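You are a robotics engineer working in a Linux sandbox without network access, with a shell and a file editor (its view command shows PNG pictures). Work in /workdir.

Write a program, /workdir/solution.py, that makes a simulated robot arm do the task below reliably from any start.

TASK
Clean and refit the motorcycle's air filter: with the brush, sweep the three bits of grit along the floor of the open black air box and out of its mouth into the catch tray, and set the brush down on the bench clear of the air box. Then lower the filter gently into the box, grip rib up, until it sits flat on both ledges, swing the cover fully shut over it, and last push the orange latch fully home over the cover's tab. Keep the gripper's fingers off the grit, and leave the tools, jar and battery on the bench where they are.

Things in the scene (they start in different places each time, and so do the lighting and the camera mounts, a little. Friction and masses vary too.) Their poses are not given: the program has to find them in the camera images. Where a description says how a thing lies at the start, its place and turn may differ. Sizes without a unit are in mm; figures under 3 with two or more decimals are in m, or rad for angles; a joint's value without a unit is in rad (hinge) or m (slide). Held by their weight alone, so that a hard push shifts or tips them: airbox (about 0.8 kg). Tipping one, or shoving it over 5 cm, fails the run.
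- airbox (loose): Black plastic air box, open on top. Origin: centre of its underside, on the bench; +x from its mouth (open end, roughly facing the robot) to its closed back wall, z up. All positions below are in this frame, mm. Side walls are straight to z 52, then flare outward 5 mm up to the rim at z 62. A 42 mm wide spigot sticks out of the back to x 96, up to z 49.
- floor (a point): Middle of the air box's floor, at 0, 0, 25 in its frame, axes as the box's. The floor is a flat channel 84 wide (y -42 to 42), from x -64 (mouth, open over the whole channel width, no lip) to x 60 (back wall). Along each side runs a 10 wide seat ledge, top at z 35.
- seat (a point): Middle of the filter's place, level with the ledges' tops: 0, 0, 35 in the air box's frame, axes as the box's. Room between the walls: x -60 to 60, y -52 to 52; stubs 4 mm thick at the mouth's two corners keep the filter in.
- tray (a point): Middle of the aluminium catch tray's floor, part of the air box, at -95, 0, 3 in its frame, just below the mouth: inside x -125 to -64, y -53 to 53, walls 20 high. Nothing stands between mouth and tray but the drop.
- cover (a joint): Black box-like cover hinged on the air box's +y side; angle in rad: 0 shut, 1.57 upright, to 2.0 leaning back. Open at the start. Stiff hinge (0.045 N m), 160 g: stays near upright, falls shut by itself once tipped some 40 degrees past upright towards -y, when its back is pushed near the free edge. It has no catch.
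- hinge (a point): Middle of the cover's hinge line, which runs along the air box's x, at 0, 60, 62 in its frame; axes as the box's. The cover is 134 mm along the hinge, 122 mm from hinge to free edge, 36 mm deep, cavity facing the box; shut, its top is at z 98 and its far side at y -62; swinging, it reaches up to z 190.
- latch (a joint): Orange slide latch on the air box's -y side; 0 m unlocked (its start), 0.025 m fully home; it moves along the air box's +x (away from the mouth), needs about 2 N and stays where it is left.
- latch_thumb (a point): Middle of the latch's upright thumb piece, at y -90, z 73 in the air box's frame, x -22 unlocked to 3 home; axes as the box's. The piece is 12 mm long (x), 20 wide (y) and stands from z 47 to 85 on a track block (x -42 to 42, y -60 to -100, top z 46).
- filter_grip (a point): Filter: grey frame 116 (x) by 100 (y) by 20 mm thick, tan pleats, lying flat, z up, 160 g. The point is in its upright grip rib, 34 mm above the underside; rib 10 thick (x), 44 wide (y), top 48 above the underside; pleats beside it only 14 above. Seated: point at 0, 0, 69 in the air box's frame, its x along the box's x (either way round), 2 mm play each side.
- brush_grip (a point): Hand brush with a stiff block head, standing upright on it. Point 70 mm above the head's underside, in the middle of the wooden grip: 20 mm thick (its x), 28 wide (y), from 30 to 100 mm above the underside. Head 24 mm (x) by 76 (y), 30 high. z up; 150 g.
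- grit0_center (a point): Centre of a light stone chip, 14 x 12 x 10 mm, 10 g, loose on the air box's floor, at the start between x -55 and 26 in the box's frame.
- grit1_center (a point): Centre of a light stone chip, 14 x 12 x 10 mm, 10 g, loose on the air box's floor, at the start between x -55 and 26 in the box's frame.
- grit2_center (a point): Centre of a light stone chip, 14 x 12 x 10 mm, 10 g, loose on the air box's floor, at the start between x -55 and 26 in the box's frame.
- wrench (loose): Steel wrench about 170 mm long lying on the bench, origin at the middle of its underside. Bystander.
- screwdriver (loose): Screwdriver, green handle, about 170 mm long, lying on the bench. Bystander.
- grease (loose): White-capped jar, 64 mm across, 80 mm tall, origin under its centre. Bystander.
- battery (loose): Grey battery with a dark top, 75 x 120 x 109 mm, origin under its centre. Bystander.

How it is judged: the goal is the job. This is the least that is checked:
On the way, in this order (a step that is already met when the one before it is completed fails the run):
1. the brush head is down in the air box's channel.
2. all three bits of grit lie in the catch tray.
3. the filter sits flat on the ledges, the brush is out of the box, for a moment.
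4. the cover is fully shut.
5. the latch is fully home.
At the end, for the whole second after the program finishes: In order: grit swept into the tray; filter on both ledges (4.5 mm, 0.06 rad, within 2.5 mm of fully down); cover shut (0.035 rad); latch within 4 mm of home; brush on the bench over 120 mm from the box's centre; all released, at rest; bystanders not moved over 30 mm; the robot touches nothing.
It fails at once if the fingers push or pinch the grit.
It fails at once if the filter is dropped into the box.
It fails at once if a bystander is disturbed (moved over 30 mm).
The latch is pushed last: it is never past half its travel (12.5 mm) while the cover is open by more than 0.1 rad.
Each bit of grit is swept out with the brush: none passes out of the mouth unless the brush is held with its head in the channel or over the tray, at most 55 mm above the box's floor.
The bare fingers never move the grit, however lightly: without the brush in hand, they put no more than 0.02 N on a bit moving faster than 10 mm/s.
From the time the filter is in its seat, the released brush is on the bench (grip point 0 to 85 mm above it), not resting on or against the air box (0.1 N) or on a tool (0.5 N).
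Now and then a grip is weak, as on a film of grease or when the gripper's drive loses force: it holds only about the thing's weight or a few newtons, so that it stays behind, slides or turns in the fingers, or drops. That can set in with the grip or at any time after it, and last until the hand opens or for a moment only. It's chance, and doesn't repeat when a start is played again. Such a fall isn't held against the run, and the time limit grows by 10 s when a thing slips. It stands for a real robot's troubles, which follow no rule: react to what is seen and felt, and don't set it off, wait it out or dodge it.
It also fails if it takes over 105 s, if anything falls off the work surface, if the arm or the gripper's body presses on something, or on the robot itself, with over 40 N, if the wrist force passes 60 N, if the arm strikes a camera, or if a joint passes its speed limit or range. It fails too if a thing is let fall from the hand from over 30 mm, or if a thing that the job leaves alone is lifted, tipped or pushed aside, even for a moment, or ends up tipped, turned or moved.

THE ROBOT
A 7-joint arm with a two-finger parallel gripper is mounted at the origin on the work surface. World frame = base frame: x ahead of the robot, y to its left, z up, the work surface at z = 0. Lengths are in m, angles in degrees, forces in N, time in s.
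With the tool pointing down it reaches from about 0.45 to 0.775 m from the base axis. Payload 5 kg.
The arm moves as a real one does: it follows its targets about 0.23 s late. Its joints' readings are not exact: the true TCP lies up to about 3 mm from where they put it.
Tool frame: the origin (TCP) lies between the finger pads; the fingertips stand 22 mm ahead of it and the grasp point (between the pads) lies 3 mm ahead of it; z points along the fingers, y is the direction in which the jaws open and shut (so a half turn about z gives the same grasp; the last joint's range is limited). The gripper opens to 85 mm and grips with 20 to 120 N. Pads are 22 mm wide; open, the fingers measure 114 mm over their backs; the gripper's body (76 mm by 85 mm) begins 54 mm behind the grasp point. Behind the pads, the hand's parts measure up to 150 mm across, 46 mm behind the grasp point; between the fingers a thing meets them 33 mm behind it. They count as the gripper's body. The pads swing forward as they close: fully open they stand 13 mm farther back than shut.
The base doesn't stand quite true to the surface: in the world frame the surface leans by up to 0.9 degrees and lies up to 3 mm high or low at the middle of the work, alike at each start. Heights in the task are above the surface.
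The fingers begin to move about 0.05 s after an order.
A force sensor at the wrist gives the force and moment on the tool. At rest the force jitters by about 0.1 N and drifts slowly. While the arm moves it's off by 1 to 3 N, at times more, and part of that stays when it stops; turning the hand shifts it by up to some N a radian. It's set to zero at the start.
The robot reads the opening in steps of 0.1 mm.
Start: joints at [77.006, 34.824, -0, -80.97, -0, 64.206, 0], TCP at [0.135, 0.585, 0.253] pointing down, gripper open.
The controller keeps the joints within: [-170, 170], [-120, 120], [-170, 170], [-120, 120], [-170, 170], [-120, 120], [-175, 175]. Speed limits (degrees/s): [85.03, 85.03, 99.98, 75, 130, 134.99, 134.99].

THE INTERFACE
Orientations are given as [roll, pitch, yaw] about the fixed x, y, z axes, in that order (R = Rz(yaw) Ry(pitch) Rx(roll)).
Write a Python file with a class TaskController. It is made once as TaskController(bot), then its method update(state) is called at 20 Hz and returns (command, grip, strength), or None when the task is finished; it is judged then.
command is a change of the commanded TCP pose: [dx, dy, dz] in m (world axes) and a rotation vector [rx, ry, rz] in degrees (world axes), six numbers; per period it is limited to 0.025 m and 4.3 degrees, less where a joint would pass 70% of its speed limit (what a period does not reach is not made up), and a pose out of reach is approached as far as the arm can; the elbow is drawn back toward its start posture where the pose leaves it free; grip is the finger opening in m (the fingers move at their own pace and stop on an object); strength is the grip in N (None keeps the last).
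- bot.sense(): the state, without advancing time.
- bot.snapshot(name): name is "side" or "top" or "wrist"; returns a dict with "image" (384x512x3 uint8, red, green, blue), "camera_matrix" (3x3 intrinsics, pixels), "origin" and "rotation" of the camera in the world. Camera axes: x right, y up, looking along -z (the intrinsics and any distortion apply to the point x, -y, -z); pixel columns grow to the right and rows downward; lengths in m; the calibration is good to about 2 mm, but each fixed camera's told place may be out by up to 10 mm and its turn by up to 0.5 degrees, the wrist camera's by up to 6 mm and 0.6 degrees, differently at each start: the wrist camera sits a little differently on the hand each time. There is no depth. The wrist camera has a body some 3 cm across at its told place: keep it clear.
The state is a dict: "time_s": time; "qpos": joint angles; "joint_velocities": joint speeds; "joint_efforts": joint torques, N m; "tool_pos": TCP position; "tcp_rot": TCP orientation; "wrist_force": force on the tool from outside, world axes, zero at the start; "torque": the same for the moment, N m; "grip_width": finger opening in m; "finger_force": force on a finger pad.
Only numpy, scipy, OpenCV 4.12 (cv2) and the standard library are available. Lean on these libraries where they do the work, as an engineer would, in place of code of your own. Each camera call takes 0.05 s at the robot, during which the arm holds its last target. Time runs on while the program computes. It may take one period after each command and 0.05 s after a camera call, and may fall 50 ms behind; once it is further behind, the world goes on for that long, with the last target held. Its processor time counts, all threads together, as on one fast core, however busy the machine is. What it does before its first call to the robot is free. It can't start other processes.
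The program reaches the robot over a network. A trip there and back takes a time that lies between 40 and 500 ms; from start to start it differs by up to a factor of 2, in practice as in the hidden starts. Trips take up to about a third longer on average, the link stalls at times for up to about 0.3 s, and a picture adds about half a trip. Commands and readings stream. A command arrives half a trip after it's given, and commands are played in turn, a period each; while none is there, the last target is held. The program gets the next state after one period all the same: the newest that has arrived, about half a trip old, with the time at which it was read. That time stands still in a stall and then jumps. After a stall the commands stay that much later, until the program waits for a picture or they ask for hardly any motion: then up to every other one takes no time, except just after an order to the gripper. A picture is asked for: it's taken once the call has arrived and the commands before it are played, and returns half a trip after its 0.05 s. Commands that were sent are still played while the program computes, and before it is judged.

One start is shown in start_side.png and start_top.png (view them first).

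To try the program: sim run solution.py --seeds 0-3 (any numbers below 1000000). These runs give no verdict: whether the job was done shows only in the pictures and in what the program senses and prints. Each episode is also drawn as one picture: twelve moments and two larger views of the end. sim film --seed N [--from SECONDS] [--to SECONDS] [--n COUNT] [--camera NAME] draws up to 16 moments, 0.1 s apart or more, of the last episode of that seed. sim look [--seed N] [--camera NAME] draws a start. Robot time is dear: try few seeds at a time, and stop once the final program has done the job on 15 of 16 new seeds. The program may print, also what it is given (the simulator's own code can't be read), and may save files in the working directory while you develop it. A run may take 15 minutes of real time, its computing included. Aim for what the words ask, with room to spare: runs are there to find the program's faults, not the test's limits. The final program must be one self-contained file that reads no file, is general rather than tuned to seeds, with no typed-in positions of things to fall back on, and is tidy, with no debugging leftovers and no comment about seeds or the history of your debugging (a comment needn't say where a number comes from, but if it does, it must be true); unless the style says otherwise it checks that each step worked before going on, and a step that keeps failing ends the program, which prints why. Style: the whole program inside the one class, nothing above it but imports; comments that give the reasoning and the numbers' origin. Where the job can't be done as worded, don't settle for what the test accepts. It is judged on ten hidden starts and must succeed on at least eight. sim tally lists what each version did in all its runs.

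```bash
cd /workdir; ls -la; sim --help; nproc; python3 -c "import numpy,scipy,cv2;print(numpy.__version__,scipy.__version__,cv2.__version__)"; python3 -c "import matplotlib"
```

View /workdir/start_side.png

View /workdir/start_top.png

```text
total 520
drwxr-xr-x  3 agent agent   4096 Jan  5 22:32 .
drwxr-xr-x 23 root  root    4096 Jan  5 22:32 ..
drwxr-xr-x  2 agent agent   4096 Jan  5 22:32 pics
-rw-r--r--  1 agent agent 282267 Jan  1  1970 start_side.png
-rw-r--r--  1 agent agent 235283 Jan  1  1970 start_top.png
usage: sim [-h] {run,look,film,tally} ...

positional arguments:
  {run,look,film,tally}

options:
  -h, --help            show this help message and exit
4
2.3.5 1.16.1 4.12.0
Traceback (most recent call last):
  File "<string>", line 1, in <module>
    import matplotlib
ModuleNotFoundError: No module named 'matplotlib'
```

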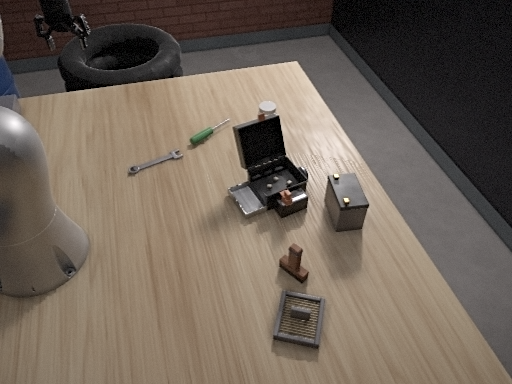

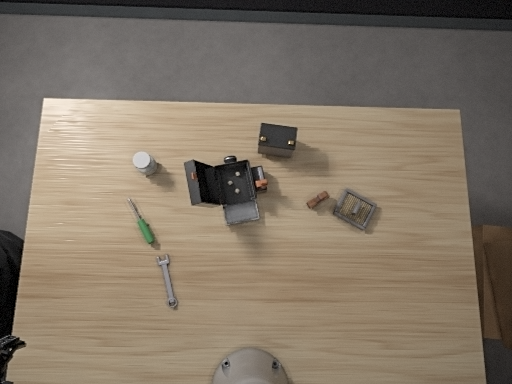

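```bash
cd /workdir; for c in run look film tally; do sim $c --help; done; ls pics; for s in 1 2 3 4 5 6; do sim look --seed $s --camera top; done; ls pics
```

```text
usage: sim run [-h] [--seeds SEEDS] [--film] program

positional arguments:
  program

options:
  -h, --help     show this help message and exit
  --seeds SEEDS
  --film
usage: sim look [-h] [--seed SEED] [--camera CAMERA]

options:
  -h, --help       show this help message and exit
  --seed SEED
  --camera CAMERA
usage: sim film [-h] [--seed SEED] [--from START] [--to STOP] [--n N]
                [--camera CAMERA]

options:
  -h, --help       show this help message and exit
  --seed SEED
  --from START
  --to STOP
  --n N
  --camera CAMERA
usage: sim tally [-h] [program]

positional arguments:
  program

options:
  -h, --help  show this help message and exit
picture: /workdir/pics/look_1.png
picture: /workdir/pics/look_2.png
picture: /workdir/pics/look_3.png
picture: /workdir/pics/look_4.png
picture: /workdir/pics/look_5.png
picture: /workdir/pics/look_6.png
look_1.png
look_2.png
look_3.png
look_4.png
look_5.png
look_6.png
```

```bash
cd /workdir; python3 -c "
import cv2,numpy as np
I=[cv2.imread(f'pics/look_{i}.png') for i in range(1,7)]
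print(I[0].shape)
cv2.imwrite('m.png',np.vstack([np.hstack(I[:3]),np.hstack(I[3:])]))"; sim look --seed 1 --camera wrist
```

View /workdir/m.png

View /workdir/pics/look_1.png

```text
(384, 512, 3)
picture: /workdir/pics/look_7.png
```

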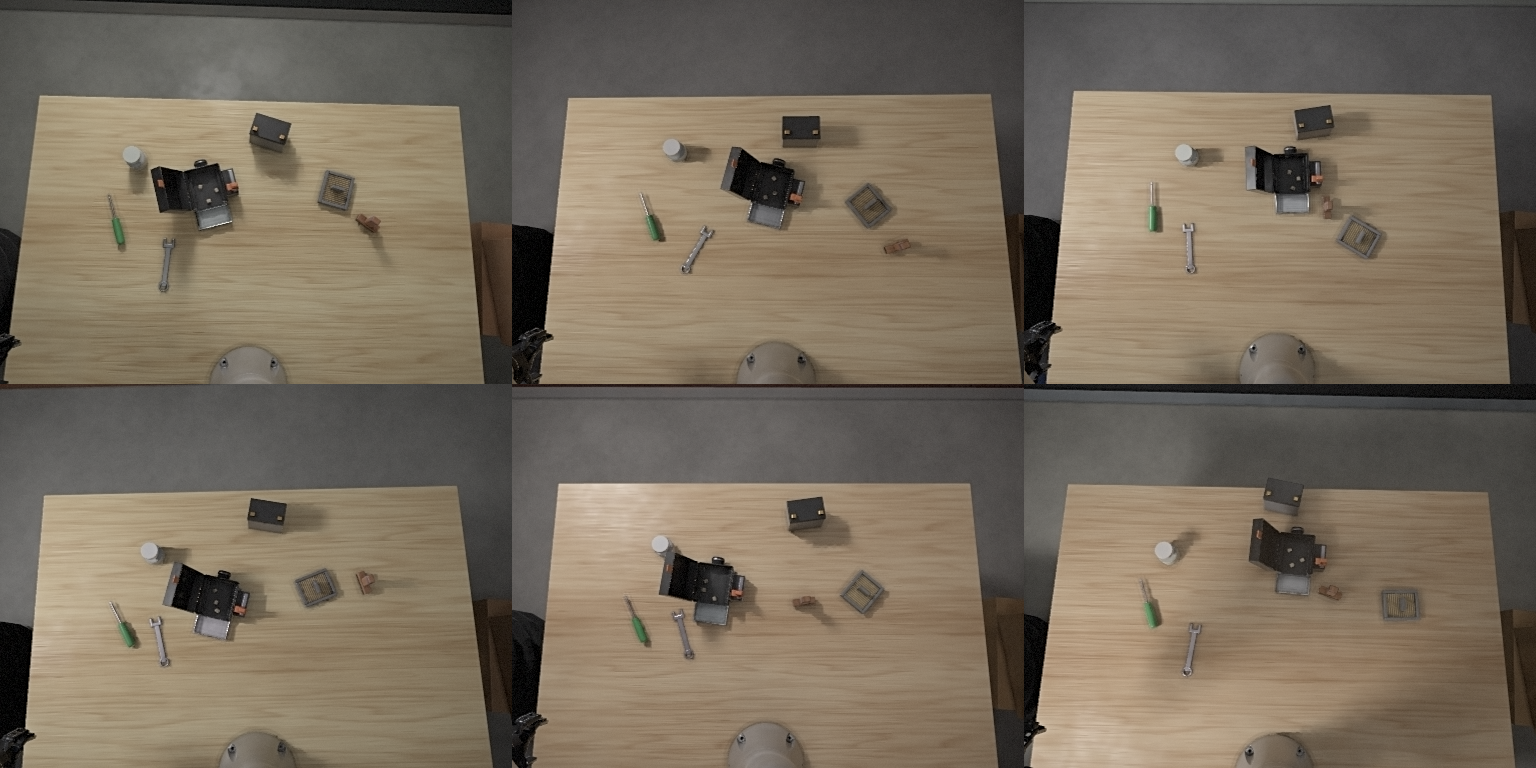

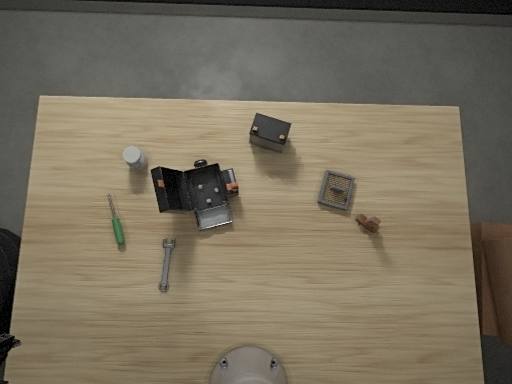

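```bash
cd /workdir; mkdir -p d; cat > probe.py <<'E'
import numpy as np, pickle, cv2, time
from scipy.spatial.transform import Rotation as Ro
class TaskController:
    def __init__(s,bot):
        s.bot=bot; s.g=s.run()
    def update(s,st):
        s.st=st
        return next(s.g,None)
    def run(s):
        st=s.st; print(st)
        out=[]
        for n in ('top','side','wrist'):
            t=s.bot.sense()['time_s']
            k=s.bot.snapshot(n); print(n,{a:b for a,b in k.items() if a!='image'},s.bot.sense()['time_s']-t); out.append((n,k,s.bot.sense()))
        p=np.array(st['tool_pos']); R=Ro.from_euler('xyz',st['tcp_rot'],degrees=True)
        for tp,yaw in (([.55,.1,.33],180),([.55,.1,.24],180),([.55,-.25,.25],180),([.55,-.25,.25],90),([.55,.1,.3],90)):
            Rt=Ro.from_euler('xyz',[180,0,yaw],degrees=True)
            d=np.array(tp)-p; r=(Rt*R.inv()).as_rotvec(degrees=True); N=50
            for i in range(N): yield (list(d/N)+list(r/N),.085,40)
            for i in range(20): yield ([0]*6,.085,40)
            p=np.array(tp);R=Rt
            k=s.bot.snapshot('wrist'); st=s.bot.sense(); out.append(('wrist',k,st))
            Rm=Ro.from_euler('xyz',st['tcp_rot'],degrees=True).as_matrix()
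            print(st)
            print(Rm.T@(np.array(k['origin'])-st['tool_pos']), k['rotation'])
        pickle.dump(out,open('d/probe.pkl','wb'))
E
sim run probe.py --seeds 1
```

```text
seed 1: ran (20.94 s)
  peaks (forces smoothed over 0.04 s; joint_speed as a share of its limit): {'wrist_N': 2.16, 'joint_speed': 0.53}
  printed:
    {'time_s': 0.0, 'qpos': array([ 7.70055483e+01,  3.48244455e+01,  2.20579903e-05, -8.09704629e+01,
            2.83678567e-05,  6.42057224e+01, -5.53181668e-05]), 'joint_velocities': array([-0.12418447, -0.01896549,  0.14762653,  0.10088443,  0.09977999,
            0.09927813,  0.05730068]), 'joint_efforts': array([ 7.10604756e-01, -5.80388901e+01, -8.75201860e-02,  2.39815106e+01,
           -5.81727073e-01,  3.27355379e-03,  3.26859043e-02]), 'tool_pos': array([0.13491071, 0.58462227, 0.25331993]), 'tcp_rot': array([-1.79999962e+02,  6.30889121e-04,  7.70056094e+01]), 'wrist_force': array([0., 0., 0.]), 'torque': array([ 0.00330832, -0.00756929,  0.00223945]), 'finger_force': 0.0, 'grip_width': 0.08540999999999999}
    top {'camera_matrix': array([[358.19843152,   0.        , 254.26750814],
           [  0.        , 358.19843152, 197.38874032],
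           [  0.        ,   0.        ,   1.        ]]), 'origin': array([0.36899676, 0.03572986, 1.19071748]), 'rotation': array([ 10.56403382,  -1.88626277, -89.19775524])} 0.1917
    side {'camera_matrix': array([[448.44307362,   0.        , 257.78536144],
           [  0.        , 448.44307362, 190.60881542],
           [  0.        ,   0.        ,   1.        ]]), 'origin': array([ 0.32593271, -0.80553735,  0.93930656]), 'rotation': array([ 44.59656333,  -0.35100925, -16.08356063])} 0.2583
    wrist {'camera_matrix': array([[279.11390792,   0.        , 251.64685758],
           [  0.        , 279.11390792, 194.59562787],
           [  0.        ,   0.        ,   1.        ]]), 'origin': array([0.15776155, 0.65618015, 0.37322756]), 'rotation': array([-17.2580801 ,  -0.02565876, -13.03785011])} 0.2667
    {'time_s': 4.4917, 'qpos': array([   9.23434283,   25.57098585,    1.50546156,  -83.62508469,
             -0.6881002 ,   70.81287473, -169.18019202]), 'joint_velocities': array([-0.0554448 , -0.07283258,  0.00599186, -0.04609839, -0.04320301,
           -0.11487915, -0.06121155]), 'joint_efforts': array([ 5.28895178e-01, -5.15109563e+01,  2.25130356e-01,  2.49663977e+01,
           -6.26656290e-01,  1.06898256e-02,  2.84307090e-02]), 'tool_pos': array([0.55000085, 0.09999944, 0.32999999]), 'tcp_rot': array([-1.79999875e+02,  6.21547503e-05,  1.79998753e+02]), 'wrist_force': array([-0.03275105,  2.9498295 , -0.17124054]), 'torque': array([ 0.01969269, -0.00305794, -0.04189033]), 'finger_force': 0.0, 'grip_width': 0.08502}
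    [ 0.07486815  0.0061841  -0.11990586] [-1.72575196e+01 -2.55364697e-02  8.99539018e+01]
    {'time_s': 8.2667, 'qpos': array([   9.28668039,   30.7493238 ,    1.42278565,  -89.85045007,
             -0.84486429,   59.41088477, -169.06031688]), 'joint_velocities': array([-0.00682415,  0.05512517,  0.0265505 , -0.0327336 , -0.05082704,
            0.1778461 , -0.0901438 ]), 'joint_efforts': array([ 5.74377231e-01, -5.39795762e+01,  2.10266347e-01,  2.25956566e+01,
           -5.71664539e-01,  4.95493757e-02,  1.46184334e-02]), 'tool_pos': array([0.55000107, 0.09999911, 0.24000107]), 'tcp_rot': array([ 1.79999927e+02, -1.83721857e-04,  1.79999781e+02]), 'wrist_force': array([0.14396167, 2.55838231, 0.02980134]), 'torque': array([ 0.00711683,  0.00785779, -0.0501679 ]), 'finger_force': 0.0, 'grip_width': 0.08502}
    [ 0.07486172  0.00617559 -0.11990807] [-1.72574771e+01 -2.57109292e-02  8.99565546e+01]
    {'time_s': 12.0417, 'qpos': array([ -60.28565841,   51.47345024,   63.79747869,  -80.29815108,
            -46.2398622 ,   76.37788971, -174.48189423]), 'joint_velocities': array([-0.01507818,  0.04281633,  0.06222974, -0.12290513,  0.00051457,
            0.09043797,  0.03396135]), 'joint_efforts': array([ 4.14479962e-02, -5.88429249e+01,  1.82687900e+01,  1.76439779e+01,
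           -6.19309055e-01, -2.64183853e-02, -8.86291811e+00]), 'tool_pos': array([ 0.55000023, -0.24999625,  0.24999993]), 'tcp_rot': array([ 1.79999755e+02, -2.64901413e-04,  1.79702330e+02]), 'wrist_force': array([0.53401611, 2.454802  , 0.03025221]), 'torque': array([ 0.02099267,  0.00528727, -0.0439169 ]), 'finger_force': 0.0, 'grip_width': 0.08502}
    [ 0.07486121  0.0061788  -0.11990646] [-1.72574297e+01 -2.56710361e-02  8.96590059e+01]
    {'time_s': 15.8083, 'qpos': array([ -32.85467714,   36.10337172,   12.95220733,  -80.29820074,
             -8.41112043,   64.54219058, -108.6914654 ]), 'joint_velocities': array([ 2.34932664, -0.29621268, -3.72788893,  0.13414397,  2.35672847,
           -0.18251986, -1.66328223]), 'joint_efforts': array([ -1.07930564, -59.2127462 ,   3.89681797,  23.51570341,
            -1.01399516,   0.08519536,   0.07178686]), 'tool_pos': array([ 0.5499946 , -0.24999318,  0.24998829]), 'tcp_rot': array([-1.79997889e+02, -8.70232270e-04,  9.00006061e+01]), 'wrist_force': array([ 0.44107505,  0.41641453, -0.03978506]), 'torque': array([-0.0039529 , -0.00114936, -0.00524857]), 'finger_force': 0.0, 'grip_width': 0.08502}
    [ 0.07486109  0.00617298 -0.119902  ] [-17.25659009  -0.02300064  -0.04108977]
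    {'time_s': 19.5667, 'qpos': array([  5.61512424,  27.16905343,   6.57657419, -86.01280952,
            -3.25656792,  67.00514727, -77.25516734]), 'joint_velocities': array([ 1.46054538, -0.0092214 , -1.89309191, -0.02201279,  1.11859036,
           -0.12107905, -0.80286503]), 'joint_efforts': array([-7.64973729e-02, -5.21743159e+01,  1.67429244e+00,  2.42263035e+01,
           -7.60879295e-01,  4.04290226e-02,  5.01231926e-02]), 'tool_pos': array([0.55000047, 0.09999728, 0.29999711]), 'tcp_rot': array([-1.79999645e+02, -1.34226709e-04,  8.99999314e+01]), 'wrist_force': array([ 0.48561003, -0.0668039 ,  0.1180388 ]), 'torque': array([-0.00342328, -0.00229624, -0.0101404 ]), 'finger_force': 0.0, 'grip_width': 0.08502}
    [ 0.07485796  0.00617364 -0.11990587] [-17.25757577  -0.02519162  -0.04335051]
seed 1 drawn, picture: /workdir/pics/film_1_1.png
1 run
```

```bash
cd /workdir; python3 -c "
import cv2,numpy as np,pickle
o=pickle.load(open('d/probe.pkl','rb'))
I=[cv2.resize(k['image'][...,::-1],None,fx=2,fy=2,interpolation=cv2.INTER_CUBIC) for n,k,s in o[3:]]
cv2.imwrite('m.png',np.vstack([np.hstack([I[1],I[2]]),np.hstack(I[3:])]))"
```

View /workdir/m.png

View /workdir/pics/film_1_1.png

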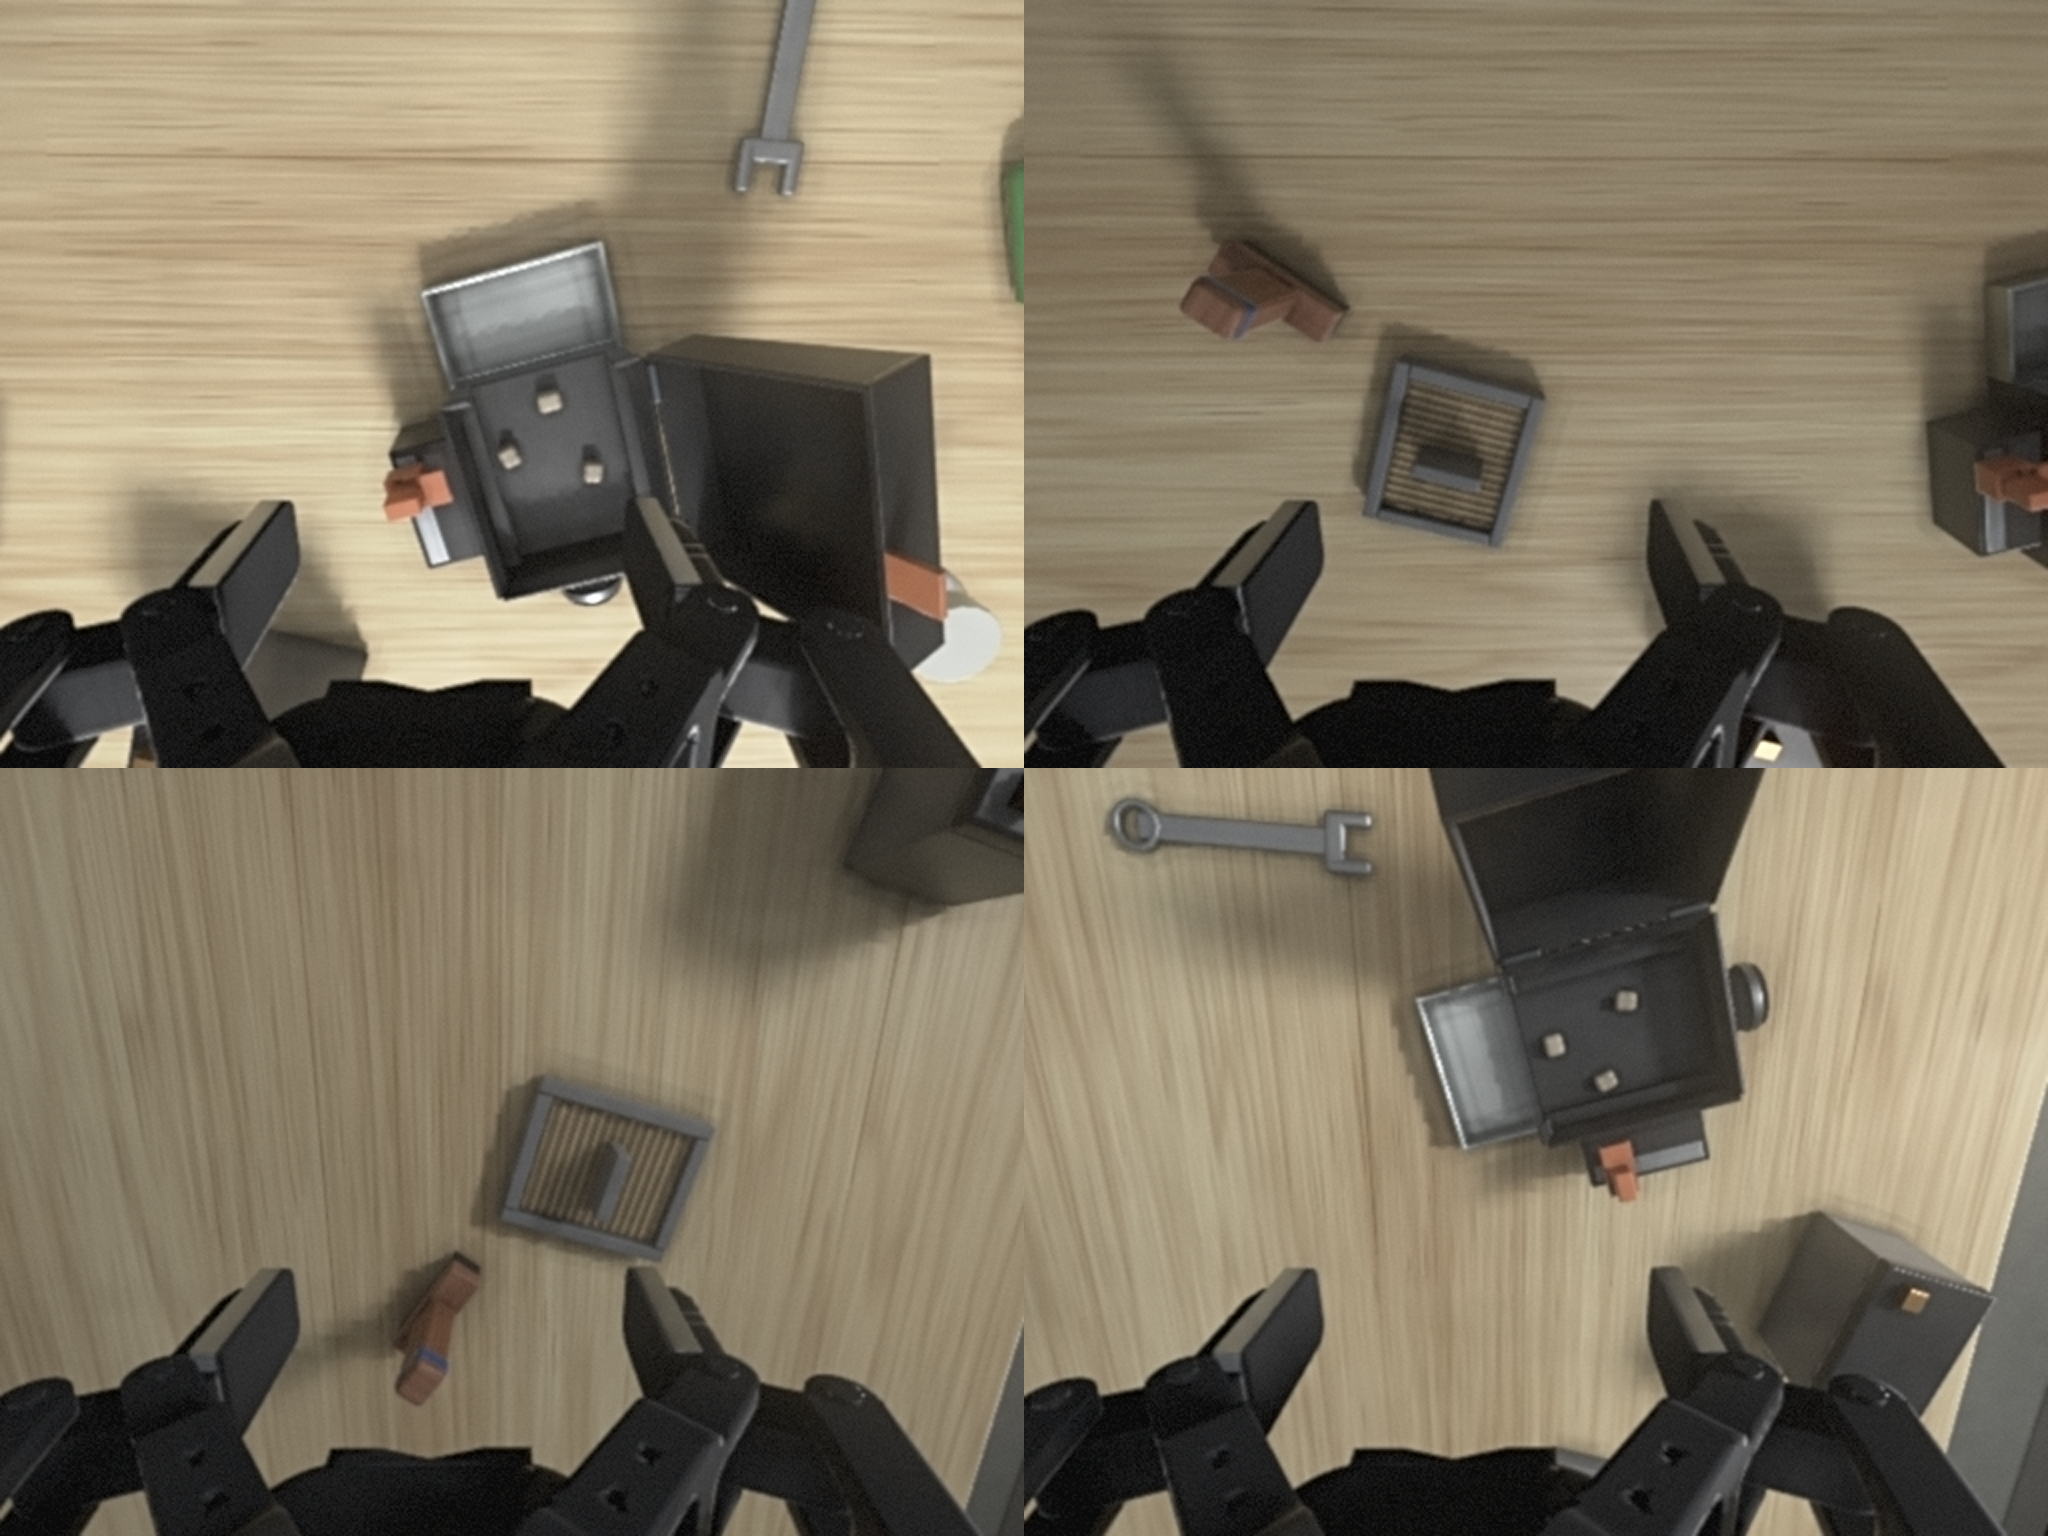

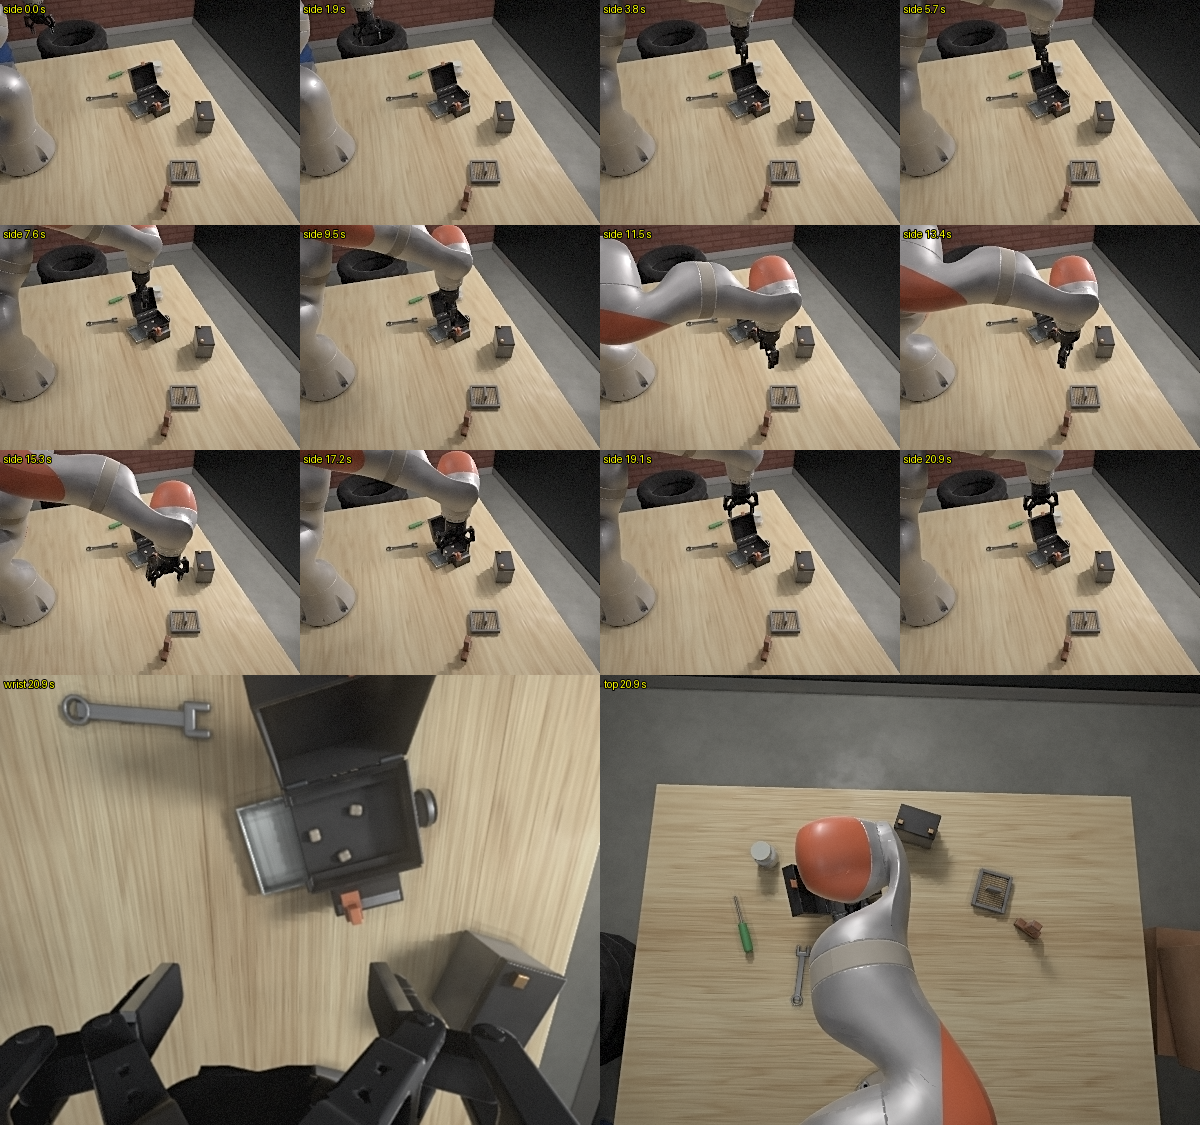

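```bash
cd /workdir; python3 - <<'E'
s=open('probe.py').read()
a=s.index("        for tp,yaw in"); b=s.index("            d=np.array(tp)")
s=s[:a]+"""        for tp,yaw,tilt in (([.57,.12,.25],90,(0,0)),([.57,.12,.25],0,(0,0)),([.57,.13,.25],-80,(0,0)),([.57,.13,.14],-80,(0,0)),([.59,.03,.14],-80,(-15,0)),([.58,.04,.14],10,(0,0)),([.6,-.22,.14],0,(0,0)),([.6,-.22,.14],-100,(0,0)),([.52,-.29,.17],-130,(0,0)),([.52,-.29,.17],-30,(0,0)),([.52,-.2,.16],60,(15,0))):
            Rt=Ro.from_euler('xy',tilt,degrees=True)*Ro.from_euler('xyz',[180,0,yaw],degrees=True)
"""+s[b:]
s=s.replace("N=50","N=int(max(20,np.linalg.norm(d)/.013,np.linalg.norm(r)/3))").replace("probe.pkl","probe2.pkl").replace("            print(st)\n","            print(st['tool_pos'],st['wrist_force'])\n")
open('probe.py','w').write(s)
E
sim run probe.py --seeds 1 | tail -26;  python3 -c "
import cv2,numpy as np,pickle
o=pickle.load(open('d/probe2.pkl','rb'))
I=[cv2.resize(k['image'][:300,60:452,::-1],None,fx=1.7,fy=1.7,interpolation=cv2.INTER_CUBIC) for n,k,s in o[5:]]
cv2.imwrite('m.png',np.vstack([np.hstack(I[i:i+3]) for i in (0,3,6)]))"
```

View /workdir/m.png

```text
           [  0.        , 279.11390792, 194.59562787],
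           [  0.        ,   0.        ,   1.        ]]), 'origin': array([0.15776155, 0.65618015, 0.37322756]), 'rotation': array([-17.2580801 ,  -0.02565876, -13.03785011])} 0.2667
    [0.57000077 0.12000222 0.24999996] [ 0.07294837  0.63458938 -0.15733989]
    [ 0.07486997  0.00616861 -0.11990583] [-17.257418    -0.02613247  -0.04384803]
    [0.56999579 0.1199957  0.24999187] [-1.71099617  0.53892524  0.14378938]
    [ 0.07486117  0.0061716  -0.11990037] [-1.72598150e+01 -2.59429413e-02 -9.00407154e+01]
    [0.56999456 0.12998883 0.24998422] [-2.10575438  2.20558608  0.05290757]
    [ 0.07485691  0.00617351 -0.11990074] [-1.72577116e+01 -2.93815313e-02 -1.70040780e+02]
    [0.56999682 0.12999694 0.13999809] [-2.17090025  1.94862198  0.08547852]
    [ 0.07486047  0.00617445 -0.11991008] [-1.72574070e+01 -2.65881561e-02 -1.70043560e+02]
    [0.5899986  0.03000097 0.13999744] [-2.13344354  2.66432061 -0.6456698 ]
    [ 0.07485942  0.00617518 -0.11990859] [  -2.47394741   -2.58981323 -170.38283517]
    [0.57999024 0.04000566 0.13998936] [-1.6256193  -0.14103109 -0.07278235]
    [ 0.07486056  0.00617977 -0.11990552] [-1.72596807e+01 -2.60144183e-02 -8.00462757e+01]
    [ 0.6000022  -0.21999104  0.1400005 ] [-1.65229203 -0.18006236  0.21321202]
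    [ 0.07486116  0.00617109 -0.11990608] [-1.72568769e+01 -2.58857292e-02 -9.00430317e+01]
    [ 0.59998806 -0.21999981  0.13998663] [-1.7959399   2.76823214  0.17968301]
    [ 0.07486065  0.00617261 -0.11990588] [-1.72580794e+01 -2.82590908e-02  1.69959355e+02]
    [ 0.5199938  -0.2899998   0.16999222] [-0.87092813  2.92473862 -0.15515437]
    [ 0.07485577  0.00617441 -0.11990374] [-1.72572828e+01 -2.74751580e-02  1.39957839e+02]
    [ 0.5199983  -0.28999116  0.16999471] [-2.11907262  0.88887552  0.13681355]
    [ 0.07486107  0.00618143 -0.11990414] [-1.72590360e+01 -2.57469650e-02 -1.20046473e+02]
    [ 0.51998636 -0.19998376  0.15997963] [-0.26546272 -0.54984198 -0.26618406]
    [ 0.07485625  0.0061765  -0.11990158] [ -4.20119342   7.42571436 -29.19779101]
seed 1 drawn, picture: /workdir/pics/film_2_1.png
1 run
```

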